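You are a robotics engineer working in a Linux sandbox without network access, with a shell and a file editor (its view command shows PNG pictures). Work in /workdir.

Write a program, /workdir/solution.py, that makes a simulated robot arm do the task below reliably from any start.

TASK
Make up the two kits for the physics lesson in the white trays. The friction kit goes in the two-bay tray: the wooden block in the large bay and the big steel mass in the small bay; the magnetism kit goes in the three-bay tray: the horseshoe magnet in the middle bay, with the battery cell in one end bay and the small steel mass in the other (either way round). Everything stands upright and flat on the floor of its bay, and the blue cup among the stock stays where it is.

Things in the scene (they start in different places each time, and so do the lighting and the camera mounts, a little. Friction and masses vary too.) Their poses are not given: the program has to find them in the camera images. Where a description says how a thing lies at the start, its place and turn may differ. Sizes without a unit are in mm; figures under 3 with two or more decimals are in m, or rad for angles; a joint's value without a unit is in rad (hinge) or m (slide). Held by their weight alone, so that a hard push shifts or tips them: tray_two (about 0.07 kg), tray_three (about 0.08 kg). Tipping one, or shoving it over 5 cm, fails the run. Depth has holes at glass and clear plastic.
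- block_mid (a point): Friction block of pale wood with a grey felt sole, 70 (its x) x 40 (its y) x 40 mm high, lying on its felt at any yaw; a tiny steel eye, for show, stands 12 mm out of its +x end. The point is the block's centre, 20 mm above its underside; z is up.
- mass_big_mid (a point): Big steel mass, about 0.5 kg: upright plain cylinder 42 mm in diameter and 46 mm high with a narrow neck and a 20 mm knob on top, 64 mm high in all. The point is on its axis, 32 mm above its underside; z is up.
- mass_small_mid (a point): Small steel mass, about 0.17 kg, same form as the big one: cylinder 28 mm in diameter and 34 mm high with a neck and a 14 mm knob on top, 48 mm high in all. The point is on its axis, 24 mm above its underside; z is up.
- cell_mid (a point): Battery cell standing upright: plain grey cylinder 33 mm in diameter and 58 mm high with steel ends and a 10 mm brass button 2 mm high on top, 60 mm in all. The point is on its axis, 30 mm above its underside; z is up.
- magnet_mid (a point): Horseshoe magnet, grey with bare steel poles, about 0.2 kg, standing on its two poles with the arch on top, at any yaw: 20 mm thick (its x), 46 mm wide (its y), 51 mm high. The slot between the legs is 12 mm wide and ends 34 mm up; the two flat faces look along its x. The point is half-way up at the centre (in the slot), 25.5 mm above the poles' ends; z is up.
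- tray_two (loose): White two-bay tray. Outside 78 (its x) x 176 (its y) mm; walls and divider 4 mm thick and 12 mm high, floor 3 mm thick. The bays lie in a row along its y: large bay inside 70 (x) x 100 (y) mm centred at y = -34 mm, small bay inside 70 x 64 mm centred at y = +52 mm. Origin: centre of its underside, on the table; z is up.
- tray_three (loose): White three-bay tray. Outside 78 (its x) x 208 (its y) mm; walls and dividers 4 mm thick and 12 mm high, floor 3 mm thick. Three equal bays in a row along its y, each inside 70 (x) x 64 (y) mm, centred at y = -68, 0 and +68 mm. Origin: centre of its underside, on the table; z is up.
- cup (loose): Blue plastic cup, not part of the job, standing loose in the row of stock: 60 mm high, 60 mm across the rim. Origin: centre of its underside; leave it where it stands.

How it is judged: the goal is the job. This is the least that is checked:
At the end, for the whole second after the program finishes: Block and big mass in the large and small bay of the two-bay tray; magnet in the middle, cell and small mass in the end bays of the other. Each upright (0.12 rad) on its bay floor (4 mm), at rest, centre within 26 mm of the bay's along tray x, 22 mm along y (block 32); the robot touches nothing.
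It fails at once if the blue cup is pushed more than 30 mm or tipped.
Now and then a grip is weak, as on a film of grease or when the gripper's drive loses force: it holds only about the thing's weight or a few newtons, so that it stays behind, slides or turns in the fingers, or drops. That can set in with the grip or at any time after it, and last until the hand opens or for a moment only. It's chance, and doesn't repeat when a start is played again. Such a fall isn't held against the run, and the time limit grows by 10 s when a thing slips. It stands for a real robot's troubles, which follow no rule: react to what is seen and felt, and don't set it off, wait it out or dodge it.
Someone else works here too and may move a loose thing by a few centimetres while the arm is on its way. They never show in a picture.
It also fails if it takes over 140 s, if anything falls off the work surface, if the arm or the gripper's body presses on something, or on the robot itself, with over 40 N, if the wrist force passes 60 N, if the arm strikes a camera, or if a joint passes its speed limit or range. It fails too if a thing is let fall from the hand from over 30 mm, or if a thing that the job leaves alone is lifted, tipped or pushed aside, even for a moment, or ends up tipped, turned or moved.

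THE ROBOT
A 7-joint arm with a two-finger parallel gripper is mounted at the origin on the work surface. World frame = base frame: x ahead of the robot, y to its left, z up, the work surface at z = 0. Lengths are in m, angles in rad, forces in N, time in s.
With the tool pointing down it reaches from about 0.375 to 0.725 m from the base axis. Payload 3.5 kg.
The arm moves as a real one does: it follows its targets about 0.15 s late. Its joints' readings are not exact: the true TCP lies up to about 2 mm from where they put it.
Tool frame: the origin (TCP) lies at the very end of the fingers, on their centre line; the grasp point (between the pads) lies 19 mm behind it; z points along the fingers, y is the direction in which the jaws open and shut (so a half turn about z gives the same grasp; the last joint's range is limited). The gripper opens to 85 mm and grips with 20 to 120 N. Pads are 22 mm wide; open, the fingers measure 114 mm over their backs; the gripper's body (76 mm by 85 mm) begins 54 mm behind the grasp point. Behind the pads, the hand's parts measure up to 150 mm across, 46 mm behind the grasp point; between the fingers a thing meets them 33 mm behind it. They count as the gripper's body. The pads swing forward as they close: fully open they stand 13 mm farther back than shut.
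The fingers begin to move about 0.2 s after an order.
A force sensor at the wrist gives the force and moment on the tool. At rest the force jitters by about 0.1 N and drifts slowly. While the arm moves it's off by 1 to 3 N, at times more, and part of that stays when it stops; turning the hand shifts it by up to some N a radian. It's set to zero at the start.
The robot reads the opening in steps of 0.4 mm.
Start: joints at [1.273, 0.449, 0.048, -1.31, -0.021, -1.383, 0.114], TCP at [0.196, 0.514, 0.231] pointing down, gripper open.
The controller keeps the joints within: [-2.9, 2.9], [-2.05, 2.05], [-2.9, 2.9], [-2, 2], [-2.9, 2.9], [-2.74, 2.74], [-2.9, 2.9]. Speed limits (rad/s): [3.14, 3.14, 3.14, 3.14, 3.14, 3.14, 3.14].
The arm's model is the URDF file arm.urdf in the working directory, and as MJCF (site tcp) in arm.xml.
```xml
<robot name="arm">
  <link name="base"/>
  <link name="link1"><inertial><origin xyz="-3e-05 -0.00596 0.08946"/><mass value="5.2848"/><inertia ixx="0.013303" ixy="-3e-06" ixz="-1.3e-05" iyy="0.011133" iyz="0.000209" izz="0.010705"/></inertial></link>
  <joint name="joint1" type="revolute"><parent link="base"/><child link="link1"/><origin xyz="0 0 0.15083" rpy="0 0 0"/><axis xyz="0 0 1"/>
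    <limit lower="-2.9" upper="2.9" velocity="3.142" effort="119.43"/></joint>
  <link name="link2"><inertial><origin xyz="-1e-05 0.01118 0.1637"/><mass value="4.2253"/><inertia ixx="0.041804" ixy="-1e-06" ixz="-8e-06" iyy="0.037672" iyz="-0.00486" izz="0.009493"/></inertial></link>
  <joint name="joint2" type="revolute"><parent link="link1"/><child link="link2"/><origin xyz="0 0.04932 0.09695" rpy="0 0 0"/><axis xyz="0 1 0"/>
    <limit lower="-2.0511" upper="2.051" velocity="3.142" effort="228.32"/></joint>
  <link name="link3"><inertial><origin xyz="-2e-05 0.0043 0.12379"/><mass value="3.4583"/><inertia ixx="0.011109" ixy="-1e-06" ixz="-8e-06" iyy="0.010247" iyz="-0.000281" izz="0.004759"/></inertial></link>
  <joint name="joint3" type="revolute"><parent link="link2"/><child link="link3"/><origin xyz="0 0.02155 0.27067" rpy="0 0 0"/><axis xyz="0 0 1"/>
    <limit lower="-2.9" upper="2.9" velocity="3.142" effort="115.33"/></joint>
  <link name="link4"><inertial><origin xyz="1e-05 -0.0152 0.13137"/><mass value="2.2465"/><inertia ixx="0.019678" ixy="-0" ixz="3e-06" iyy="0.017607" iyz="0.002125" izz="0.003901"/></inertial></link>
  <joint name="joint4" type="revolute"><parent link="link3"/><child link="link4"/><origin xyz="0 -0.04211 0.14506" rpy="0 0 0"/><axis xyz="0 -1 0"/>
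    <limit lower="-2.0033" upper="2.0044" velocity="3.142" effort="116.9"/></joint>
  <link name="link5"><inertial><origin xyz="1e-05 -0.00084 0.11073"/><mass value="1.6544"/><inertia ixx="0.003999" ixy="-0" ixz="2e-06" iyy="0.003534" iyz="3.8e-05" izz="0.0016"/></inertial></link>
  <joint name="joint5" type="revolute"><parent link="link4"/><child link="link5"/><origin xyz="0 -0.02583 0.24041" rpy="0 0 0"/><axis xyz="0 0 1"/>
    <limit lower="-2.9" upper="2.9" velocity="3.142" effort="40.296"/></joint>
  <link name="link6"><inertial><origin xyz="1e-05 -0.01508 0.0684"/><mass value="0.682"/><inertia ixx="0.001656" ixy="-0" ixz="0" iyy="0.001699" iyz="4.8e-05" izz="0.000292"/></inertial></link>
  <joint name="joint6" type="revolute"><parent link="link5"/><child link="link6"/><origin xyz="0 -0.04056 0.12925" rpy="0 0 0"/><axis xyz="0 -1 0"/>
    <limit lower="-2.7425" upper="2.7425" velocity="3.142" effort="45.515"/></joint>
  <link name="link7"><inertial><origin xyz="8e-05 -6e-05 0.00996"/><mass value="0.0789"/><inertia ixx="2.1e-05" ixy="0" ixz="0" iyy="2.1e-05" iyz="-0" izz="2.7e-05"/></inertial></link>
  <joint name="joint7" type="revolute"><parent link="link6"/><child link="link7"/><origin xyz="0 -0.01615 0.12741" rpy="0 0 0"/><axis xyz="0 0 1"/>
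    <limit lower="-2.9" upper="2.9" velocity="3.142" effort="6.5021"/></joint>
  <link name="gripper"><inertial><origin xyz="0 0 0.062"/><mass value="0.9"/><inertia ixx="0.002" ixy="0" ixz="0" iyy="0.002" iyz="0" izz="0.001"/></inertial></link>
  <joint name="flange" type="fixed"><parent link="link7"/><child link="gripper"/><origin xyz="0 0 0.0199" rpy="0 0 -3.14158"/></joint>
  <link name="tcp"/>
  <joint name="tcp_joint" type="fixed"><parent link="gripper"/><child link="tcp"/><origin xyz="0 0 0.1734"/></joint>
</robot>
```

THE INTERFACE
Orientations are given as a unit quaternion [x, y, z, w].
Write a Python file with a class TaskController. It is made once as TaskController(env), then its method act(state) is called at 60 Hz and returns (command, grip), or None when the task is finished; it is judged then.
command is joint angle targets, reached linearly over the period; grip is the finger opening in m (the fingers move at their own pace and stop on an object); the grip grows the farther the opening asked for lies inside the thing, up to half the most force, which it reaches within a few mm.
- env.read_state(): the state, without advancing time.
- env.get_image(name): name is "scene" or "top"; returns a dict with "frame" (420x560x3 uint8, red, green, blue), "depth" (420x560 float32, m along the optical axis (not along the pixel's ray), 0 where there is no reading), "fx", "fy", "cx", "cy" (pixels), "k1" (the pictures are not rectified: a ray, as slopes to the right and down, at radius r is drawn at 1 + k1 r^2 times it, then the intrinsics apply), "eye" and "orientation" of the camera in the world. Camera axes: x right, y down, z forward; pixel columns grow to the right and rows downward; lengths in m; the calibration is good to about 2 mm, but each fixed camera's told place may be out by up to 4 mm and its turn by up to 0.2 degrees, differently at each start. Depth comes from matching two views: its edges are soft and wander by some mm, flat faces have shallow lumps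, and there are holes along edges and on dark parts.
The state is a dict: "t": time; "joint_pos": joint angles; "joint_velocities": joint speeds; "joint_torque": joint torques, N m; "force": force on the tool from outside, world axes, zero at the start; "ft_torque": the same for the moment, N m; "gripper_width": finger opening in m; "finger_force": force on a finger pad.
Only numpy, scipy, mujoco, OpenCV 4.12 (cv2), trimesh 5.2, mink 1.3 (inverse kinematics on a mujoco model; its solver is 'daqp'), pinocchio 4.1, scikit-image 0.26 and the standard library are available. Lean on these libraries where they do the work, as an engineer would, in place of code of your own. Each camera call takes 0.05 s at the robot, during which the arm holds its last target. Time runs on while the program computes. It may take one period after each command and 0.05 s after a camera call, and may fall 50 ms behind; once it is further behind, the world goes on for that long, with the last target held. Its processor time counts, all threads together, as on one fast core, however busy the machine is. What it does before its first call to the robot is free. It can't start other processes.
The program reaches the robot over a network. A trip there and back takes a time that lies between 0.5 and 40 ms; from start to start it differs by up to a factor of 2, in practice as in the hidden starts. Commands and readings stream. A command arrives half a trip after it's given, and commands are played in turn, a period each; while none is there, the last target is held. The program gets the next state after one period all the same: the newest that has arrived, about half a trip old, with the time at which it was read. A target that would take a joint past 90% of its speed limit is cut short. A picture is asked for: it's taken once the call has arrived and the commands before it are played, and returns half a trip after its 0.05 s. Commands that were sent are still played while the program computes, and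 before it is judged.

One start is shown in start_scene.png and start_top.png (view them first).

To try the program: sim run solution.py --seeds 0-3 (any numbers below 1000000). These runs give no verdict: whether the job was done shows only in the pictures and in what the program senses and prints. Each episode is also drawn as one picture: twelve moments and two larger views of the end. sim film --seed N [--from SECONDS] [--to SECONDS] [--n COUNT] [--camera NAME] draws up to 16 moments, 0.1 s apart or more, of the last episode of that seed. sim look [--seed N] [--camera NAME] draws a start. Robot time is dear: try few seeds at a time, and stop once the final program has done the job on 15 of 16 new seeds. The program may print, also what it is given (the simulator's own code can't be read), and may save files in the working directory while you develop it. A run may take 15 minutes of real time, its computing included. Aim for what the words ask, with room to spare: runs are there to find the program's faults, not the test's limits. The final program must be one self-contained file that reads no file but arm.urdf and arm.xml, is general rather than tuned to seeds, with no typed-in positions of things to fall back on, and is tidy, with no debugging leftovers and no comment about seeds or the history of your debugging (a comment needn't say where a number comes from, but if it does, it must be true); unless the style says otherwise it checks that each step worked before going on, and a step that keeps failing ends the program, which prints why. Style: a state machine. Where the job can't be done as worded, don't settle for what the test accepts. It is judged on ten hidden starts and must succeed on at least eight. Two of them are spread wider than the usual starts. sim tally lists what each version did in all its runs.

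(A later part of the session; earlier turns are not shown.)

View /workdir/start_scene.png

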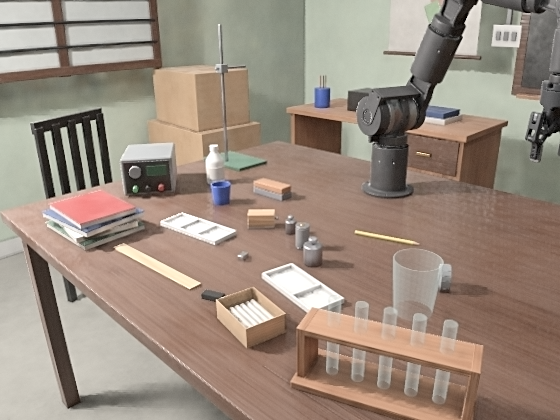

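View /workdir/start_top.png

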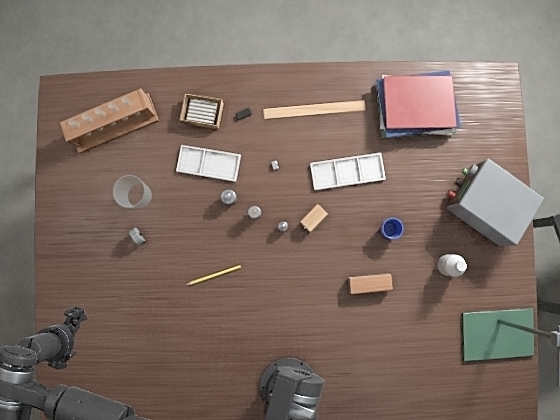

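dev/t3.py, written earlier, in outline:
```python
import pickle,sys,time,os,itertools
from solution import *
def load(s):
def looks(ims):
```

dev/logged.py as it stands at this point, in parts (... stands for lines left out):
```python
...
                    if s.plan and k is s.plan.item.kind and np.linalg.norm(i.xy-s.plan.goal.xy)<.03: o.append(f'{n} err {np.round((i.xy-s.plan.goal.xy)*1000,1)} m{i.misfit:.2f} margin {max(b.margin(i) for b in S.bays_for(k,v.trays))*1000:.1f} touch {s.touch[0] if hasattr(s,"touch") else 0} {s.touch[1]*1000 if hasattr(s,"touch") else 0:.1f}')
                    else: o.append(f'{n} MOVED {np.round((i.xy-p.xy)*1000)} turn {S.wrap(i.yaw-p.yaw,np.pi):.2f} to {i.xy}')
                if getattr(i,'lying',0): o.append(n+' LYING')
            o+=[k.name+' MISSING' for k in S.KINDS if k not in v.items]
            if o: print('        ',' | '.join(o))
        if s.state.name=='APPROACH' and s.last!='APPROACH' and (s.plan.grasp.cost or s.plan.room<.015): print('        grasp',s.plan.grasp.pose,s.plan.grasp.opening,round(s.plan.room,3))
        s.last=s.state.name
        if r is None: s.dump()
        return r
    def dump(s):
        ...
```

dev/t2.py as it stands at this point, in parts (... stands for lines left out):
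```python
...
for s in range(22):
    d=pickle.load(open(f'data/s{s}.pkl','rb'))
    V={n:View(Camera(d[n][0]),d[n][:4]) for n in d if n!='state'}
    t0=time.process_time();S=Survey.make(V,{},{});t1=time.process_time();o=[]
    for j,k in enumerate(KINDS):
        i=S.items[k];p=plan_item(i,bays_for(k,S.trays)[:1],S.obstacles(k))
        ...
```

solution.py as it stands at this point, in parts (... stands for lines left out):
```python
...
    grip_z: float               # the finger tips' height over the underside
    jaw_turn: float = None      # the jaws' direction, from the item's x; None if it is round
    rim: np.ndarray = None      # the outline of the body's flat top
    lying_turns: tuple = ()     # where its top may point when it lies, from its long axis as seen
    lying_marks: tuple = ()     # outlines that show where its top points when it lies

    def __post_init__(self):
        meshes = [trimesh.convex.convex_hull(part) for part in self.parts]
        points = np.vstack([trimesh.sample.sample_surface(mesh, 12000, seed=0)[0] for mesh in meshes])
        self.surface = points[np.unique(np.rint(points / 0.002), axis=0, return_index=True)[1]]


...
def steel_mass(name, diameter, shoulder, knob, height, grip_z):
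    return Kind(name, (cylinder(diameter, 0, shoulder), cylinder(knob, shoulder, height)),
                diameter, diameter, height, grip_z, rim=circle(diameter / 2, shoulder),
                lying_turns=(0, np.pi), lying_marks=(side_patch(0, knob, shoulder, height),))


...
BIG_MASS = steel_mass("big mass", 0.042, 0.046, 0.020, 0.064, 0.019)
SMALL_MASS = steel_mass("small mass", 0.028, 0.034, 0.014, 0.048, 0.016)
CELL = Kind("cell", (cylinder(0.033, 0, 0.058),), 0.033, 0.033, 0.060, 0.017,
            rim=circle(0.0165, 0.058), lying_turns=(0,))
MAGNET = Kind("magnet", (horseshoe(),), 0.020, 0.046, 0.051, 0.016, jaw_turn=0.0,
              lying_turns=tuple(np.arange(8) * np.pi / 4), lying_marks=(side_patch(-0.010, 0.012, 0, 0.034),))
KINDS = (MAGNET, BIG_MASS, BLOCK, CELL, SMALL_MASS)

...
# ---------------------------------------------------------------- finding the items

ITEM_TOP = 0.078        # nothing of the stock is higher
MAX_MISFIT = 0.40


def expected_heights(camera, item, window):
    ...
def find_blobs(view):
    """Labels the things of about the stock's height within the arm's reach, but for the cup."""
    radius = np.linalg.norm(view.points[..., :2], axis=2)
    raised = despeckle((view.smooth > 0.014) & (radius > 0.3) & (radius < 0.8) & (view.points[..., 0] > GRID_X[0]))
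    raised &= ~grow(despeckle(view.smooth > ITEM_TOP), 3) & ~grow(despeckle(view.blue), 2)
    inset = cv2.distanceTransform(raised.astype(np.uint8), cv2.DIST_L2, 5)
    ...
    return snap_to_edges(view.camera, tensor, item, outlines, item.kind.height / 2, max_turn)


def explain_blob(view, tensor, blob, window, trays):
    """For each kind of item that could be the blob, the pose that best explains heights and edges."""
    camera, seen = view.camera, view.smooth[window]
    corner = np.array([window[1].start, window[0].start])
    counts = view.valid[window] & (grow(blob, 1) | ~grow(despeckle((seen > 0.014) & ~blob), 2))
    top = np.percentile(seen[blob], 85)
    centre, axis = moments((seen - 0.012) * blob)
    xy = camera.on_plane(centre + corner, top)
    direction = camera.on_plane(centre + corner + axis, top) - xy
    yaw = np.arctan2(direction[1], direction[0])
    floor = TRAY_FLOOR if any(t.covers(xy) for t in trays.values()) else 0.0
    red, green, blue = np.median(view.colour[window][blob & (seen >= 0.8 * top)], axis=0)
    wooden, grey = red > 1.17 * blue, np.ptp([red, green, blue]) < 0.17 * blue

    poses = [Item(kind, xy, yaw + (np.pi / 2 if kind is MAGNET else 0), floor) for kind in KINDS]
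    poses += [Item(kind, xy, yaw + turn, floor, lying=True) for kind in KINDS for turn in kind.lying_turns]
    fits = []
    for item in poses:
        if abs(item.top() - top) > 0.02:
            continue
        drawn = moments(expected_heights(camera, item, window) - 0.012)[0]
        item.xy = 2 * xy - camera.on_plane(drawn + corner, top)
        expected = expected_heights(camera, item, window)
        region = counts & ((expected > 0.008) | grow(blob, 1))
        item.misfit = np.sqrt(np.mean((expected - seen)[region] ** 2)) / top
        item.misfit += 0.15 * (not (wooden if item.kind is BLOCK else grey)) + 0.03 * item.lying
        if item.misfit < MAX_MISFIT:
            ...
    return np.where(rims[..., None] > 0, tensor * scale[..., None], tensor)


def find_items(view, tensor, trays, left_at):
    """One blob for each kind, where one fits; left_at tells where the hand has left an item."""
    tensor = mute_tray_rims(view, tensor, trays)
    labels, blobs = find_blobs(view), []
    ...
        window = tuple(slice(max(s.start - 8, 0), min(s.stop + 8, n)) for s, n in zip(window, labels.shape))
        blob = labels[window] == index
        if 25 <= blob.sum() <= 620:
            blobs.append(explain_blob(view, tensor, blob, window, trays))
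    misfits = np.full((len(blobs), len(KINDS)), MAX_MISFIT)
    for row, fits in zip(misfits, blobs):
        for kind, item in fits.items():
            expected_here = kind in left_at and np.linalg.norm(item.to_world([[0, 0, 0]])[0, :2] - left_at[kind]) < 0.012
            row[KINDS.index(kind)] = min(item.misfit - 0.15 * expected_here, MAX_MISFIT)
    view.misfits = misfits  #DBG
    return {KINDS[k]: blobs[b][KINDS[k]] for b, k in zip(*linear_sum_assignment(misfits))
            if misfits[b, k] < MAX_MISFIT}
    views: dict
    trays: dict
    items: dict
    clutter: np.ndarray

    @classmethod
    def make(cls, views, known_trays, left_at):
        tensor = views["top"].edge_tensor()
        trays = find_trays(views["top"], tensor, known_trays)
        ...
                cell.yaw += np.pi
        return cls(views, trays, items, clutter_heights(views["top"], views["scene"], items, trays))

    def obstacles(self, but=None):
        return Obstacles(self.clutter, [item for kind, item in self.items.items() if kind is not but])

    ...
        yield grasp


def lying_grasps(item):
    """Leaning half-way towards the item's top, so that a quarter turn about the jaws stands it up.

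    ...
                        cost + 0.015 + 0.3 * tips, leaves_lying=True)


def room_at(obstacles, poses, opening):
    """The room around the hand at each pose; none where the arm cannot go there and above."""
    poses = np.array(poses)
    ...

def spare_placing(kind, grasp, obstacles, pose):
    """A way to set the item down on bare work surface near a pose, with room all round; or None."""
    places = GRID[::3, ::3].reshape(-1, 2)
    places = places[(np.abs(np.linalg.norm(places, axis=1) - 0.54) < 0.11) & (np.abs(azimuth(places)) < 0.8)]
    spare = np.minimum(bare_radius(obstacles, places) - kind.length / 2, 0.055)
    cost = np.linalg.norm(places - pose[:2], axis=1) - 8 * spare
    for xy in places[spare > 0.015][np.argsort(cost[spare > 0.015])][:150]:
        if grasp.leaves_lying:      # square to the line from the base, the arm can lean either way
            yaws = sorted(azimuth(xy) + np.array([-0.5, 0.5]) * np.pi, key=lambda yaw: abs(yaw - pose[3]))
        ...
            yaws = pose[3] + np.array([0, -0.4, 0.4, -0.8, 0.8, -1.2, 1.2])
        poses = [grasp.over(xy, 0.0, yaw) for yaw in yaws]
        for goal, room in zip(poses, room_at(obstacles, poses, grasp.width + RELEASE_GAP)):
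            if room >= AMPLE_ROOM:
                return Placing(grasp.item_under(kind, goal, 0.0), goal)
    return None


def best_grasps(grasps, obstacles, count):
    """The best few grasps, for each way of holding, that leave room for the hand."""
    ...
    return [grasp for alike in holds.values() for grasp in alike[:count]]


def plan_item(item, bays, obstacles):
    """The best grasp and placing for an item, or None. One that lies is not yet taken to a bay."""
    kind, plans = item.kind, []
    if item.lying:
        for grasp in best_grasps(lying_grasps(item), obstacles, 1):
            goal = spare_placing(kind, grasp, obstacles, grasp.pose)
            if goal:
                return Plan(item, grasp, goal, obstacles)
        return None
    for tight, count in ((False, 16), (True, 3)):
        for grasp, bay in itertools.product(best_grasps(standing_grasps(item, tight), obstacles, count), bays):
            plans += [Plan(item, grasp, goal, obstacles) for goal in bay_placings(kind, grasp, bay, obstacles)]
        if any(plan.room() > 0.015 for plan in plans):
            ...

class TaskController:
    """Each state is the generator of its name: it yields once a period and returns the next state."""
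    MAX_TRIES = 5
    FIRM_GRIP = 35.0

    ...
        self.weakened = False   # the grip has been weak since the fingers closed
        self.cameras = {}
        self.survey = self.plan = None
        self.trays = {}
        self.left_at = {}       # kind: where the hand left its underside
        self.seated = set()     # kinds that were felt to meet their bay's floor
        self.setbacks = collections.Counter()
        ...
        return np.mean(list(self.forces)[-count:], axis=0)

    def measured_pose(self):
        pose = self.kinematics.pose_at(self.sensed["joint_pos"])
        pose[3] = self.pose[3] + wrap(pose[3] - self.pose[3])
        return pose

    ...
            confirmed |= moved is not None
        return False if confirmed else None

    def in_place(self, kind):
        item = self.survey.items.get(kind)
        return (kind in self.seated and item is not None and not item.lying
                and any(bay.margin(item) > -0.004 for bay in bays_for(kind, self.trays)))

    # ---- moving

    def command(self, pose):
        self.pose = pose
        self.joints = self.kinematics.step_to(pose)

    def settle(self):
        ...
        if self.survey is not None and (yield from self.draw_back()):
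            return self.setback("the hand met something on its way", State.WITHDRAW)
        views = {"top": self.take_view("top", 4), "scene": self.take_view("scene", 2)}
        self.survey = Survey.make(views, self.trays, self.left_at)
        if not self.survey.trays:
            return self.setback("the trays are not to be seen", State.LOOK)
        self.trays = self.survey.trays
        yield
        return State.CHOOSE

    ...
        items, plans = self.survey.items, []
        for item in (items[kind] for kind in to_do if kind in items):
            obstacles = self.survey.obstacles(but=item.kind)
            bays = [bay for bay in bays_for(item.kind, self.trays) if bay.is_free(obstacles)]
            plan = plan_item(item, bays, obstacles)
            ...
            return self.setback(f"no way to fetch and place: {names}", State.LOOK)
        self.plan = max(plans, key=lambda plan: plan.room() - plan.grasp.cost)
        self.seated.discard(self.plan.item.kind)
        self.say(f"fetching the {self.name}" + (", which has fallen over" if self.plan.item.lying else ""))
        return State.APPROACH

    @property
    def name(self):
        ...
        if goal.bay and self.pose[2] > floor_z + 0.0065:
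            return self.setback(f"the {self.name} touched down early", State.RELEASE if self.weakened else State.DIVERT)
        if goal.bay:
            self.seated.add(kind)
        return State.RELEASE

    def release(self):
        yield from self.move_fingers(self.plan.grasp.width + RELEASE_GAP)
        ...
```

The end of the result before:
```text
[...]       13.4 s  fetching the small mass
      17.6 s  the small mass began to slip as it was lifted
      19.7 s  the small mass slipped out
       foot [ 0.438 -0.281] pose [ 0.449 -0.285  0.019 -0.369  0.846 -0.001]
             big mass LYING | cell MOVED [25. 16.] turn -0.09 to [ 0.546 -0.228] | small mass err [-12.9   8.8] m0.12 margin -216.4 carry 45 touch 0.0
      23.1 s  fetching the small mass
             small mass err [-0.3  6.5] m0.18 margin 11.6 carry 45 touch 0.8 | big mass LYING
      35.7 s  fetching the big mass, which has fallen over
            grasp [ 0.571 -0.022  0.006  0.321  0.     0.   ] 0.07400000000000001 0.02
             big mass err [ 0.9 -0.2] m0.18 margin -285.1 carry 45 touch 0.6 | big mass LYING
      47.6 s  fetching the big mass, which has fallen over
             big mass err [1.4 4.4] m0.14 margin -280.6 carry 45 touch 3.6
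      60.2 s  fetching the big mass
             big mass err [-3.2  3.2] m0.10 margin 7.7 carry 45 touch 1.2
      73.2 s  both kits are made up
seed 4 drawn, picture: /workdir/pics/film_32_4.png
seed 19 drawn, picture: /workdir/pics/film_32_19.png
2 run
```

```bash
cd /workdir; cat > dev/t6.py <<'E'
from t3 import *
tiles=[]
for s in sys.argv[1:]:
    log,ims=load(s);Sv=None;tr={};st0=None;left={}
    for t,st,V in looks(ims):
        if st!='LOOK':continue
        try: Sv=Survey.make(V,tr,{},st0)
        except TypeError: Sv=Survey.make(V,tr,{})
        tr=Sv.trays;v=V['top'];cam=v.camera;st0=Sv.clutter if st0 is None else st0
        print(s,round(t,1),[(k.name[:3],round(float(i.misfit),2),'L'*i.lying) for k,i in Sv.items.items() if i.lying or i.misfit>.22],[k.name for k in KINDS if k not in Sv.items])
        for k,i in Sv.items.items():
            if i.lying or (k is MAGNET and t>100):
                if i.lying:
                    p=plan_item(i,[],Sv.obstacles(k));print('     ',k.name,round(i.yaw,2),p and (p.grasp.leaves_lying,round(p.grasp.room,3),p.goal.pose.round(2)))
                S=6;u,w=cam.project(at_height(i.xy,.02)).astype(int)-16
                F=cv2.resize(v.colour[w:w+32,u:u+32,::-1].astype(np.uint8),None,fx=S,fy=S,interpolation=cv2.INTER_CUBIC)
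                for P in [hull(cam.project(i.to_world(k.parts[0])))]+[cam.project(i.to_world(m)) for m in k.lying_marks if i.lying]:cv2.polylines(F,[np.rint((P-[u,w]+.5)*S).astype(np.int32)],True,(0,200,0))
                cv2.putText(F,f'{s} {t:.0f}',(2,12),0,.5,(255,255,255));tiles.append(F)
while len(tiles)%8:tiles.append(tiles[0]*0)
cv2.imwrite('dev/m.png',np.vstack([np.hstack(tiles[i:i+8]) for i in range(0,len(tiles),8)]))
E
ls data | grep run; python dev/t6.py 2 13 19
```

View /workdir/dev/m.png

View /workdir/pics/film_30_2.png

```text
run0
run0.pkl
run1.pkl
run13
run16
run19
run2
run21
run6
2 0.0 [] []
2 12.6 [('mag', 0.34, 'L')] []
      magnet -0.03 (False, np.float32(0.01), array([ 0.38,  0.32,  0.02, -0.43, -0.79,  0.  ]))
2 18.1 [] ['magnet']
2 31.0 [('cel', 0.15, 'L'), ('mag', 0.4, '')] []
      cell -2.66 (False, np.float32(0.02), array([ 0.55, -0.32,  0.02,  0.89,  0.79,  0.  ]))
2 43.0 [('cel', 0.19, 'L')] ['magnet']
      cell -2.05 (False, np.float32(0.02), array([ 0.53, -0.31,  0.02, -1.65, -0.79,  0.  ]))
2 60.8 [('mag', 0.33, 'L')] []
      magnet -0.02 (False, np.float32(0.009), array([ 0.38,  0.32,  0.02, -0.42, -0.79,  0.  ]))
2 75.6 [('mag', 0.38, 'L')] []
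      magnet 0.0 (True, np.float32(0.02), array([ 0.37,  0.33,  0.01, -0.86,  0.  ,  0.  ]))
2 90.4 [('mag', 0.27, 'L')] []
      magnet 4.91 None
2 92.0 [('mag', 0.39, '')] []
2 93.6 [('mag', 0.4, '')] []
2 95.1 [('mag', 0.36, 'L')] []
      magnet -0.91 (False, np.float32(0.02), array([ 0.38,  0.32,  0.02, -0.51, -0.79,  0.  ]))
2 112.6 [] []
2 125.6 [] []
13 0.0 [] []
13 13.1 [('mag', 0.35, 'L')] []
      magnet 2.77 None
13 25.9 [('cel', 0.12, 'L'), ('mag', 0.33, 'L')] []
      cell -0.21 (True, np.float32(0.02), array([ 0.5 , -0.26,  0.01,  1.11,  0.  ,  0.  ]))
      magnet 2.78 None
13 38.3 [('cel', 0.12, 'L')] []
      cell -0.21 (True, np.float32(0.02), array([ 0.5 , -0.26,  0.01,  1.11,  0.  ,  0.  ]))
13 51.3 [('cel', 0.13, 'L')] []
      cell -0.21 (True, np.float32(0.02), array([ 0.5 , -0.26,  0.01,  1.11,  0.  ,  0.  ]))
13 63.4 [('cel', 0.14, 'L')] []
      cell -2.04 (False, np.float32(0.02), array([ 0.51, -0.27,  0.02, -1.24, -0.79,  0.  ]))
13 75.1 [('cel', 0.11, 'L')] []
      cell -2.05 (False, np.float32(0.02), array([ 0.51, -0.27,  0.02, -1.25, -0.79,  0.  ]))
13 88.1 [] []
13 100.1 [] []
19 0.0 [] []
19 12.6 [('big', 0.29, 'L')] []
      big mass 0.35 (True, np.float32(0.02), array([ 0.54, -0.03,  0.01,  1.53,  0.  ,  0.  ]))
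19 22.2 [('big', 0.16, 'L')] []
      big mass 0.34 (True, np.float32(0.02), array([ 0.54, -0.03,  0.01,  1.53,  0.  ,  0.  ]))
19 35.1 [('big', 0.28, 'L')] []
      big mass 0.32 (True, np.float32(0.02), array([ 0.54, -0.03,  0.01,  1.53,  0.  ,  0.  ]))
19 47.0 [('big', 0.18, 'L')] []
      big mass 1.56 (False, np.float32(0.02), array([ 0.55, -0.03,  0.02,  1.16, -0.79,  0.  ]))
19 59.5 [] []
19 72.5 [] []
```

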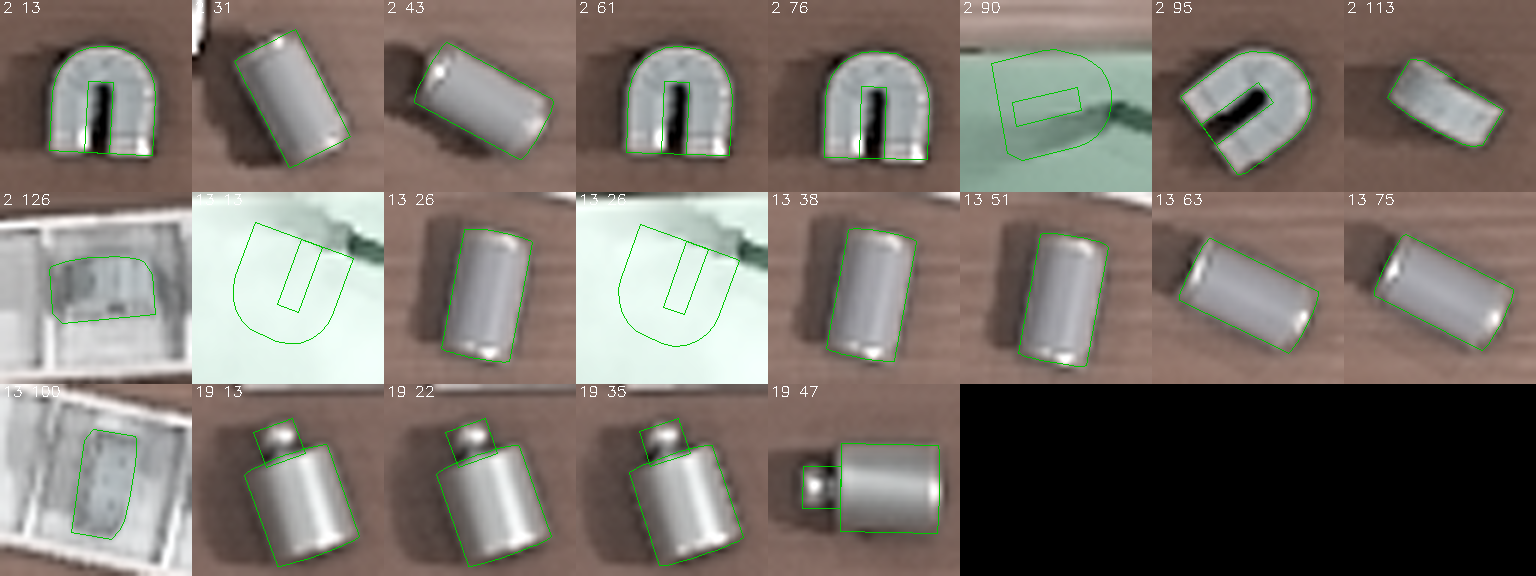

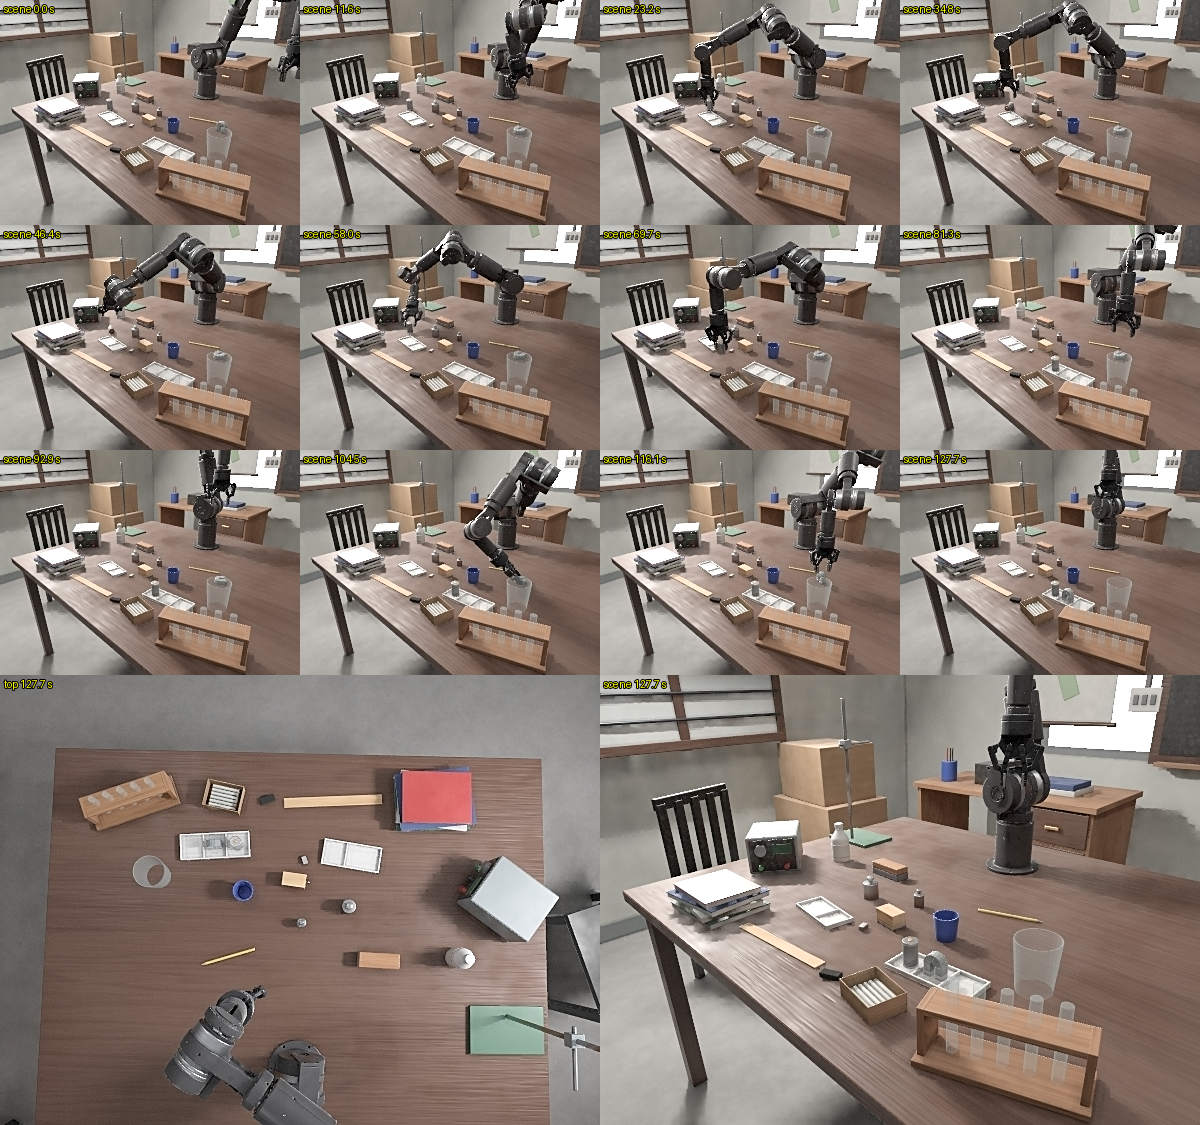

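```bash
cd /workdir; python - <<'E'
s=open('solution.py').read()
def rep(a,b):
    global s
    assert s.count(a)==1,(s.count(a),a)
    s=s.replace(a,b)
def between(a,b,new):
    global s
    i=s.index(a);j=s.index(b,i) if b else len(s)
    s=s[:i]+new+s[j:]
# lying magnet, clutter
rep('''        self.surface = points[np.unique''','''        if self.slot:
            points = points[(np.abs(points[:, 1]) > self.slot[0] / 2) | (points[:, 2] > self.slot[1])]
        self.surface = points[np.unique''')
rep('''    lying_turns: tuple = ()     # where its top may point when it lies, from its long axis as seen
''','''    slot: tuple = ()            # the width and height of a slot through it along its x
    lying_turns: int = 0        # how many directions to try for its top when it lies
''')
rep("lying_turns=(0, np.pi),","lying_turns=8,");rep("lying_turns=(0,))","lying_turns=1)")
rep("jaw_turn=0.0,\n              lying_turns=tuple(np.arange(8) * np.pi / 4),","jaw_turn=0.0, slot=(0.012, 0.034),\n              lying_turns=12,")
rep('''    poses += [Item(kind, xy, yaw + turn, floor, lying=True) for kind in KINDS for turn in kind.lying_turns]
''','''    poses += [Item(kind, xy, yaw + turn, floor, lying=True) for kind in KINDS if may_lie
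              for turn in np.linspace(0, 2 * np.pi, kind.lying_turns, endpoint=False)]
''')
rep("def explain_blob(view, tensor, blob, window, trays):","def explain_blob(view, tensor, blob, window, trays, may_lie):")
rep("[region] ** 2)) / top","[region] ** 2)) / max(top, 0.035)")
rep("< 0.17 * blue","< 0.25 * blue")
rep("despeckle((view.smooth > 0.014) & (radius > 0.3)","despeckle((view.smooth > RAISED) & (radius > 0.3)")
rep("despeckle((seen > 0.014) & ~blob)","despeckle((seen > RAISED) & ~blob)")
s=s.replace("moments((seen - 0.012) * blob)","moments((seen - RAISED) * blob)").replace("window) - 0.012)[0]","window) - RAISED)[0]")
rep("MAX_MISFIT = 0.40\n","RAISED = 0.012          # the trays' thin walls show lower than this in depth\nMAX_MISFIT = 0.40\n")
rep('''def find_items(view, tensor, trays, left_at):
    """One blob for each kind, where one fits; left_at tells where the hand has left an item."""''','''def find_items(view, tensor, trays, left_at, fixtures):
    """One blob for each kind, where one fits.

    left_at tells where the hand has left an item, fixtures where other things are known to stand.
    """''')
rep("explain_blob(view, tensor, blob, window, trays))","explain_blob(view, tensor, blob, window, trays, may_lie=bool(left_at)))")
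rep('''        for kind, item in fits.items():
''','''        for kind, item in fits.items():
            if fixtures[grid_index(item.xy)]:
                continue
''')
between('    @classmethod\n    def make','    def obstacles','''    fixtures: np.ndarray    # in plan view, where other things stood when all the items were first seen

    @classmethod
    def make(cls, views, last, left_at):
        """Goes by the last survey, if there is one. Returns None if the trays are not found."""
        top, tensor = views["top"], views["top"].edge_tensor()
        trays = find_trays(top, tensor, last.trays if last else {})
        if not trays:
            return None
        fixtures = last.fixtures if last else np.zeros(GRID.shape[:2], bool)
        items = find_items(top, tensor, trays, left_at, fixtures)
        cell = items.get(CELL)
        if cell and cell.lying and CELL in left_at:
            # Its ends look alike from above, but it falls with its top away from where it stood.
            if turn_z(cell.yaw)[:2, 0] @ (cell.xy - left_at[CELL]) < 0:
                cell.yaw += np.pi
        clutter = clutter_heights(top, views["scene"], items, trays)
        if not fixtures.any() and sum(item.misfit < 0.3 for item in items.values()) == len(KINDS):
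            fixtures = grow(clutter > 0.02, 1)
        return cls(views, trays, items, clutter, fixtures)

    def shows_button(self, cell):
        """Whether the middle of a standing cell's upper end is yellower than the steel around it."""
        view = self.views["top"]
        middle, ring = (sample(view.warmth, view.camera.project(cell.to_world(circle(r, 0.059))[None])).mean()
                        for r in (0.002, 0.011))
        self.dbg4 = middle - ring  #DBG
        return middle - ring > 0.012

''')
s=s.replace("    clutter: np.ndarray\n\n    fixtures","    clutter: np.ndarray\n    fixtures")
rep('''        self.survey = Survey.make(views, self.trays, self.left_at)
        if not self.survey.trays:
            return self.setback("the trays are not to be seen", State.LOOK)
        self.trays = self.survey.trays
''','''        survey = Survey.make(views, self.survey, self.left_at)
        if not survey:
            return self.setback("the trays are not to be seen", State.LOOK)
        self.survey = survey
        self.learn_offset()
''')
rep("        self.trays = {}\n","""        self.offset = np.zeros(6)               # of what the top camera sees from where the joints put it
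        self.offset_doubt = np.eye(2) * 0.0035 ** 2
        self.to_check = None    # the plan just carried out, if the item kept its place in the hand
        self.stood_up = set()
""")
s=s.replace("self.trays)","self.survey.trays)")
rep('''        pose = self.kinematics.pose_at(self.sensed["joint_pos"])
''','''        pose = self.kinematics.pose_at(self.sensed["joint_pos"]) + self.offset
''')
rep("self.kinematics.step_to(pose)","self.kinematics.step_to(pose - self.offset)")
rep('''    def in_place(self, kind):''','''    def learn_offset(self):
        """A Kalman step from where the last item is seen against where the hand set it down."""
        plan, self.to_check = self.to_check, None
        item = plan and self.survey.items.get(plan.item.kind)
        if not item or np.linalg.norm(item.xy - plan.goal.item.xy) > 0.012:
            return
        # The jaws centre the item; along the pads it keeps the error it was picked up with.
        picked, placed = (turn_z(pose[3])[:2, 0] for pose in (plan.grasp.pose, plan.goal.pose))
        effect, doubt = np.eye(2) - np.outer(placed, picked), self.offset_doubt
        gain = doubt @ effect.T @ np.linalg.inv(effect @ doubt @ effect.T + np.eye(2) * 0.0025 ** 2)
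        self.offset[:2] += gain @ (item.xy - plan.goal.item.xy)
        self.offset_doubt = (np.eye(2) - gain @ effect) @ doubt

    def in_place(self, kind):''')
rep('''            self.seated.add(kind)
''','''            self.seated.add(kind)
            self.to_check = None if self.weakened else self.plan
''')
between('def lying_grasps','def room_at','''LEAN, LEAN_TIPS, LEAN_UP = np.pi / 4, 0.011, 0.023     # the tips' height with the item lying, and standing


def lying_options(item):
    """(opening, width, side, yaw, cost) for the grasps across an item that lies."""
    width, facing = item.kind.length if item.kind is MAGNET else item.kind.width, azimuth(item.xy)
    for gap, side in itertools.product((0.032, 0.018), (1, -1)):
        yield width + gap, width, side, facing + wrap(item.yaw + (side < 0) * np.pi - facing), 0.2 * (0.032 - gap)


def raising_grasps(item):
    """Leaning half-way towards a lying item's top, so that a quarter turn about the jaws stands it up."""
    xy = item.xy + (LEAN_UP - item.kind.height / 2) * turn_z(item.yaw)[:2, 0]
    for opening, width, side, yaw, cost in lying_options(item):
        hold = (side * (item.kind.width / 2 - LEAN_TIPS), LEAN_UP, -side * LEAN)
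        yield Grasp(np.array([*xy, item.floor + LEAN_TIPS, yaw, side * LEAN, 0.0]), opening, width, hold, 0.0, cost)


def shifting_grasps(item):
    """Straight down on a lying item, to lay it where it can be stood up."""
    ahead = LEAN_UP - item.kind.height / 2
    xy = item.xy + ahead * turn_z(item.yaw)[:2, 0]
    for (opening, width, side, yaw, cost), tips in itertools.product(lying_options(item), (0.006, 0.015)):
        yield Grasp(np.array([*xy, tips, yaw, 0.0, 0.0]), opening, width, (side * ahead, tips - item.floor, 0.0),
                    (side < 0) * np.pi, cost + 0.3 * tips, leaves_lying=True)


def felling_grasps(item):
    """Leaning on an item that stands on its head, so that a quarter turn about the jaws lays it down."""
    kind, up = item.kind, item.kind.height - LEAN_UP
    for turn, side in itertools.product(np.linspace(-1.5, 1.5, 9), (1, -1)):
        yaw = azimuth(item.xy) + turn
        xy = item.xy + side * (kind.width / 2 - LEAN_TIPS) * turn_z(yaw)[:2, 0]
        yield Grasp(np.array([*xy, item.floor + up, yaw, -side * LEAN, 0.0]), kind.width + 0.032, kind.width,
                    (side * (up - kind.height / 2), LEAN_TIPS, side * LEAN), (side > 0) * np.pi, 0.0,
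                    leaves_lying=True)


''')
rep('''            if room >= AMPLE_ROOM:
                return Placing(grasp.item_under(kind, goal, 0.0), goal)
''','''            if room >= AMPLE_ROOM:
                item = grasp.item_under(kind, goal, 0.0)
                if not item.lying or any(g.room >= AMPLE_ROOM for g in best_grasps(raising_grasps(item), obstacles, 1)):
                    return Placing(item, goal)
''')
rep("np.argsort(cost[spare > 0.015])][:150]","np.argsort(cost[spare > 0.015])][:300]")
rep("GRID[::3, ::3].reshape","GRID[::4, ::4].reshape")
between('def plan_item','    for tight, count','''def plan_aside(item, obstacles, *grasp_makers):
    """The first way found to take an item to bare work surface with one of the sorts of grasp, or None."""
    for make in grasp_makers:
        for grasp in best_grasps(make(item), obstacles, 1)[:2]:
            goal = spare_placing(item.kind, grasp, obstacles, grasp.pose)
            if goal:
                return Plan(item, grasp, goal, obstacles)
    return None


def plan_to_bay(item, bays, obstacles):
    """The best grasp and placing for a standing item, or None."""
    kind, plans = item.kind, []
''')
rep('''            bays = [bay for bay in bays_for(item.kind, self.survey.trays) if bay.is_free(obstacles)]
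            plan = plan_item(item, bays, obstacles)
''','''            if item.lying:
                plan = plan_aside(item, obstacles, raising_grasps, shifting_grasps)
            elif item.kind is CELL and CELL in self.stood_up and not self.survey.shows_button(item):
                plan = plan_aside(item, obstacles, felling_grasps)
            else:
                bays = [bay for bay in bays_for(item.kind, self.survey.trays) if bay.is_free(obstacles)]
                plan = plan_to_bay(item, bays, obstacles)
''')
rep('''        self.say(f"fetching the {self.name}" + (", which has fallen over" if self.plan.item.lying else ""))
        return State.APPROACH
''','''        if not self.plan.goal.bay:
            self.stood_up.add(self.plan.item.kind)
            return self.setback(f"the {self.name} is not upright", State.APPROACH)
        self.stood_up.discard(self.plan.item.kind)
        self.say(f"fetching the {self.name}")
        return State.APPROACH
''')
rep("        self.stood_up = set()\n","        self.fallen = set()     # kinds that have not been seen the right way up since they fell\n")
s=s.replace("self.stood_up","self.fallen")
rep("    MAX_TRIES = 5","    MAX_TRIES = 6")
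open('solution.py','w').write(s)
s=open('dev/logged.py').read()
s=s.replace("        if r is None: s.dump()","        if r is None: print('   offset',s.offset[:2]*1000);s.dump()")
s=s.replace("o+=[k.name+' MISSING'","""if S.CELL in s.fallen and S.CELL in v.items: v.shows_button(v.items[S.CELL]);o.append(f'button {v.dbg4:.3f}')
            o+=[k.name+' MISSING'""")
open('dev/logged.py','w').write(s)
s=open('dev/t2.py').read().replace("plan_item","plan_to_bay").replace("make(V,{},{})","make(V,None,{})").replace("o=[]\n","S.shows_button(S.items[CELL]);o=[f'{S.dbg4:.3f}']\n");open('dev/t2.py','w').write(s)
s=open('dev/t6.py').read()
s=s.replace("""        try: Sv=Survey.make(V,tr,{},st0)
        except TypeError: Sv=Survey.make(V,tr,{})""","        Sv=Survey.make(V,Sv,{BLOCK:np.zeros(2)} if Sv else {})").replace("plan_item(i,[],Sv.obstacles(k))","plan_aside(i,Sv.obstacles(k),raising_grasps,shifting_grasps)").replace("not in Sv.items])","not in Sv.items],CELL in Sv.items and (Sv.shows_button(Sv.items[CELL]),round(float(Sv.dbg4),3)))")
open('dev/t6.py','w').write(s)
E
export OMP_NUM_THREADS=1 OPENBLAS_NUM_THREADS=1; python dev/t2.py; python dev/t6.py 2 13 19 0 6 16 21
```

```text
0 0.58 0.20 0.032 | mag 0.13/0.40 20 | big 0.13/0.30 20 | blo 0.13/0.40 20 | cel 0.12/0.28 20 | sma 0.09/0.40 20
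1 0.46 0.11 0.032 | mag 0.12/0.40 20 | big 0.15/0.35 20 | blo 0.14/0.40 20 [0. 0.] 0.018 -0.015 | cel 0.15/0.28 20 | sma 0.11/0.40 20
2 0.39 0.06 0.030 | mag 0.13/0.38 20 | big 0.14/0.37 20 | blo 0.15/0.40 20 | cel 0.13/0.24 20 | sma 0.17/0.40 20
3 0.47 0.07 0.030 | mag 0.13/0.37 20 | big 0.13/0.40 20 | blo 0.15/0.40 20 | cel 0.10/0.27 20 | sma 0.15/0.40 20
4 0.54 0.08 0.030 | mag 0.10/0.38 20 | big 0.10/0.40 20 | blo 0.13/0.40 19 | cel 0.18/0.25 20 | sma 0.10/0.39 20
5 0.55 0.06 0.033 | mag 0.12/0.40 20 | big 0.09/0.34 20 | blo 0.13/0.40 20 | cel 0.09/0.35 20 | sma 0.10/0.40 20
6 0.59 0.07 0.031 | mag 0.10/0.25 20 | big 0.12/0.35 20 | blo 0.14/0.40 14 [ 0.   -0.12] 0.018 0.000 | cel 0.11/0.28 20 | sma 0.13/0.32 20
7 0.54 0.13 0.028 | mag 0.13/0.40 20 | big 0.13/0.37 20 | blo 0.16/0.40 11 | cel 0.10/0.23 20 | sma 0.13/0.40 20
8 0.40 0.05 0.032 | mag 0.14/0.40 20 | big 0.09/0.38 20 | blo 0.15/0.40 20 | cel 0.16/0.26 20 | sma 0.08/0.40 20
9 0.44 0.05 0.032 | mag 0.09/0.40 20 | big 0.13/0.34 20 | blo 0.15/0.40 20 | cel 0.11/0.24 20 | sma 0.12/0.40 20
10 0.43 0.06 0.031 | mag 0.10/0.37 20 | big 0.09/0.40 20 | blo 0.12/0.40 20 [0. 0.] 0.032 0.015 | cel 0.19/0.28 20 | sma 0.10/0.36 20
11 0.45 0.06 0.033 | mag 0.13/0.40 20 | big 0.10/0.38 20 | blo 0.17/0.40 20 | cel 0.09/0.30 20 | sma 0.09/0.40 20 [-0.2  0. ] 0.032 0.002
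12 0.53 0.06 0.035 | mag 0.15/0.40 16 [0.2 0. ] 0.018 -0.002 | big 0.16/0.30 20 | blo 0.12/0.40 20 | cel 0.11/0.23 20 | sma 0.21/0.40 20
13 0.80 0.18 0.033 | mag 0.13/0.40 20 | big 0.08/0.37 20 | blo 0.13/0.40 20 | cel 0.13/0.34 20 | sma 0.09/0.38 20
14 0.47 0.05 0.037 | mag 0.10/0.28 20 | big 0.09/0.34 20 | blo 0.18/0.40 20 | cel 0.13/0.31 20 | sma 0.10/0.39 20
15 0.47 0.06 0.029 | mag 0.10/0.39 19 [0.2 0. ] 0.018 -0.002 | big 0.12/0.40 20 | blo 0.12/0.40 20 | cel 0.10/0.33 20 | sma 0.15/0.40 20
16 0.55 0.07 0.033 | mag 0.08/0.40 20 | big 0.11/0.31 20 | blo 0.15/0.40 20 | cel 0.07/0.32 19 [-0.4  0. ] 0.032 0.005 | sma 0.21/0.40 20
17 0.53 0.09 0.025 | mag 0.13/0.26 20 | big 0.16/0.37 20 | blo 0.14/0.40 20 | cel 0.11/0.19 20 | sma 0.16/0.40 20
18 0.57 0.06 0.032 | mag 0.10/0.40 20 | big 0.08/0.40 20 | blo 0.15/0.40 20 | cel 0.11/0.31 20 | sma 0.10/0.40 20
19 0.41 0.05 0.033 | mag 0.17/0.31 20 | big 0.09/0.40 20 | blo 0.14/0.40 20 | cel 0.12/0.31 20 | sma 0.09/0.36 20
20 0.43 0.05 0.029 | mag 0.11/0.28 20 | big 0.13/0.36 20 | blo 0.13/0.40 20 | cel 0.13/0.36 20 | sma 0.09/0.40 20
21 0.46 0.07 0.032 | mag 0.17/0.40 15 [0.2 0. ] 0.018 -0.002 | big 0.10/0.37 20 | blo 0.16/0.40 18 [-0.4  0. ] 0.032 -0.010 | cel 0.09/0.35 20 | sma 0.16/0.40 20
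2 0.0 [] [] (np.True_, 0.03)
2 12.6 [('mag', 0.14, 'L')] [] (np.True_, 0.03)
      magnet -0.03 (False, np.float32(0.01), array([ 0.37,  0.32,  0.02, -0.43, -0.79,  0.  ]))
2 18.1 [('mag', 0.15, 'L')] [] (np.True_, 0.029)
      magnet -0.02 (False, np.float32(0.01), array([ 0.37,  0.32,  0.02, -0.42, -0.79,  0.  ]))
2 31.0 [('cel', 0.14, 'L'), ('mag', 0.17, 'L')] [] (np.False_, -0.005)
      cell -2.66 (False, np.float32(0.02), array([ 0.54, -0.31,  0.02,  0.88,  0.79,  0.  ]))
      magnet -0.01 (False, np.float32(0.007), array([ 0.37,  0.32,  0.02, -0.41, -0.79,  0.  ]))
2 43.0 [('cel', 0.17, 'L'), ('mag', 0.19, 'L')] [] (np.False_, -0.016)
      cell -2.06 (False, np.float32(0.02), array([ 0.53, -0.31,  0.02, -1.66, -0.79,  0.  ]))
      magnet 0.06 (True, np.float32(0.02), array([ 0.37,  0.32,  0.01, -0.86,  0.  ,  0.  ]))
2 60.8 [('mag', 0.17, 'L')] [] (np.True_, 0.027)
      magnet -0.02 (False, np.float32(0.01), array([ 0.37,  0.32,  0.02, -0.42, -0.79,  0.  ]))
2 75.6 [('mag', 0.17, 'L')] [] (np.True_, 0.038)
      magnet -0.05 (False, np.float32(0.013), array([ 0.37,  0.32,  0.02, -0.45, -0.79,  0.  ]))
2 90.4 [('mag', 0.14, 'L')] [] (np.True_, 0.038)
      magnet -0.92 (False, np.float32(0.02), array([ 0.37,  0.34,  0.02, -0.52, -0.79,  0.  ]))
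2 92.0 [('mag', 0.2, 'L')] [] (np.True_, 0.038)
      magnet -0.92 (False, np.float32(0.02), array([ 0.37,  0.34,  0.02, -0.52, -0.79,  0.  ]))
2 93.6 [('mag', 0.19, 'L')] [] (np.True_, 0.039)
      magnet -0.91 (False, np.float32(0.02), array([ 0.37,  0.34,  0.02, -0.51, -0.79,  0.  ]))
2 95.1 [('mag', 0.17, 'L')] [] (np.True_, 0.039)
      magnet -0.9 (False, np.float32(0.02), array([ 0.37,  0.34,  0.02, -0.5 , -0.79,  0.  ]))
2 112.6 [] [] (np.True_, 0.039)
2 125.6 [] [] (np.True_, 0.039)
13 0.0 [] [] (np.True_, 0.033)
13 13.1 [('mag', 0.16, 'L')] [] (np.True_, 0.033)
      magnet -0.7 (False, np.float32(0.009), array([ 0.44,  0.02,  0.02, -1.1 , -0.79,  0.  ]))
13 25.9 [('cel', 0.13, 'L'), ('mag', 0.12, 'L')] [] (np.False_, -0.006)
      cell -0.21 (True, np.float32(0.02), array([ 0.52, -0.23,  0.01, -2.01,  0.  ,  0.  ]))
      magnet -0.7 (False, np.float32(0.008), array([ 0.44,  0.02,  0.02, -1.1 , -0.79,  0.  ]))
13 38.3 [('cel', 0.11, 'L')] [] (np.False_, -0.006)
      cell -0.21 (True, np.float32(0.02), array([ 0.52, -0.23,  0.01, -2.01,  0.  ,  0.  ]))
13 51.3 [('cel', 0.13, 'L')] [] (np.False_, -0.005)
      cell -0.21 (True, np.float32(0.02), array([ 0.52, -0.23,  0.01, -2.01,  0.  ,  0.  ]))
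13 63.4 [('cel', 0.12, 'L')] [] (np.False_, -0.021)
      cell -2.02 (False, np.float32(0.02), array([ 0.5 , -0.28,  0.02, -1.62, -0.79,  0.  ]))
13 75.1 [('cel', 0.13, 'L')] [] (np.False_, -0.017)
      cell -2.05 (False, np.float32(0.02), array([ 0.5 , -0.28,  0.02, -1.65, -0.79,  0.  ]))
13 88.1 [] [] (np.True_, 0.03)
13 100.1 [] [] (np.True_, 0.039)
19 0.0 [] [] (np.True_, 0.033)
19 12.6 [('big', 0.28, 'L')] [] (np.True_, 0.031)
      big mass 0.33 (True, np.float32(0.02), array([ 0.55, -0.04,  0.01,  1.51,  0.  ,  0.  ]))
19 22.2 [('big', 0.15, 'L')] [] (np.True_, 0.031)
      big mass 0.36 (True, np.float32(0.02), array([ 0.55, -0.04,  0.01,  1.51,  0.  ,  0.  ]))
19 35.1 [('big', 0.27, 'L')] [] (np.True_, 0.031)
      big mass 0.34 (True, np.float32(0.02), array([ 0.55, -0.04,  0.01,  1.51,  0.  ,  0.  ]))
19 47.0 [('big', 0.16, 'L')] [] (np.True_, 0.03)
      big mass 1.54 (False, np.float32(0.019), array([ 0.55, -0.02,  0.02,  1.14, -0.79,  0.  ]))
19 59.5 [] [] (np.True_, 0.032)
19 72.5 [] [] (np.True_, 0.032)
0 0.0 [] [] (np.True_, 0.032)
0 12.8 [] [] (np.True_, 0.032)
0 24.9 [] [] (np.True_, 0.033)
0 36.4 [] [] (np.True_, 0.032)
0 49.9 [] [] (np.True_, 0.033)
0 64.3 [] [] (np.True_, 0.031)
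0 77.7 [] [] (np.True_, 0.033)
6 0.0 [] [] (np.True_, 0.031)
6 12.9 [] [] (np.True_, 0.033)
6 25.9 [] [] (np.True_, 0.031)
6 37.9 [] [] (np.True_, 0.035)
6 49.8 [] [] (np.True_, 0.034)
6 65.8 [] [] (np.True_, 0.036)
16 0.0 [] [] (np.True_, 0.033)
16 5.7 [] [] (np.True_, 0.034)
16 20.6 [] [] (np.True_, 0.033)
16 32.5 [] [] (np.True_, 0.033)
16 48.4 [] [] (np.True_, 0.033)
16 63.8 [] [] (np.True_, 0.033)
16 73.7 [] [] (np.True_, 0.033)
16 86.2 [] [] (np.True_, 0.043)
21 0.0 [] [] (np.True_, 0.032)
21 13.2 [] [] (np.True_, 0.033)
21 26.4 [] [] (np.True_, 0.035)
21 40.2 [] [] (np.True_, 0.034)
21 52.5 [] [] (np.True_, 0.036)
21 61.6 [] [] (np.True_, 0.035)
21 76.6 [] [] (np.True_, 0.036)
```

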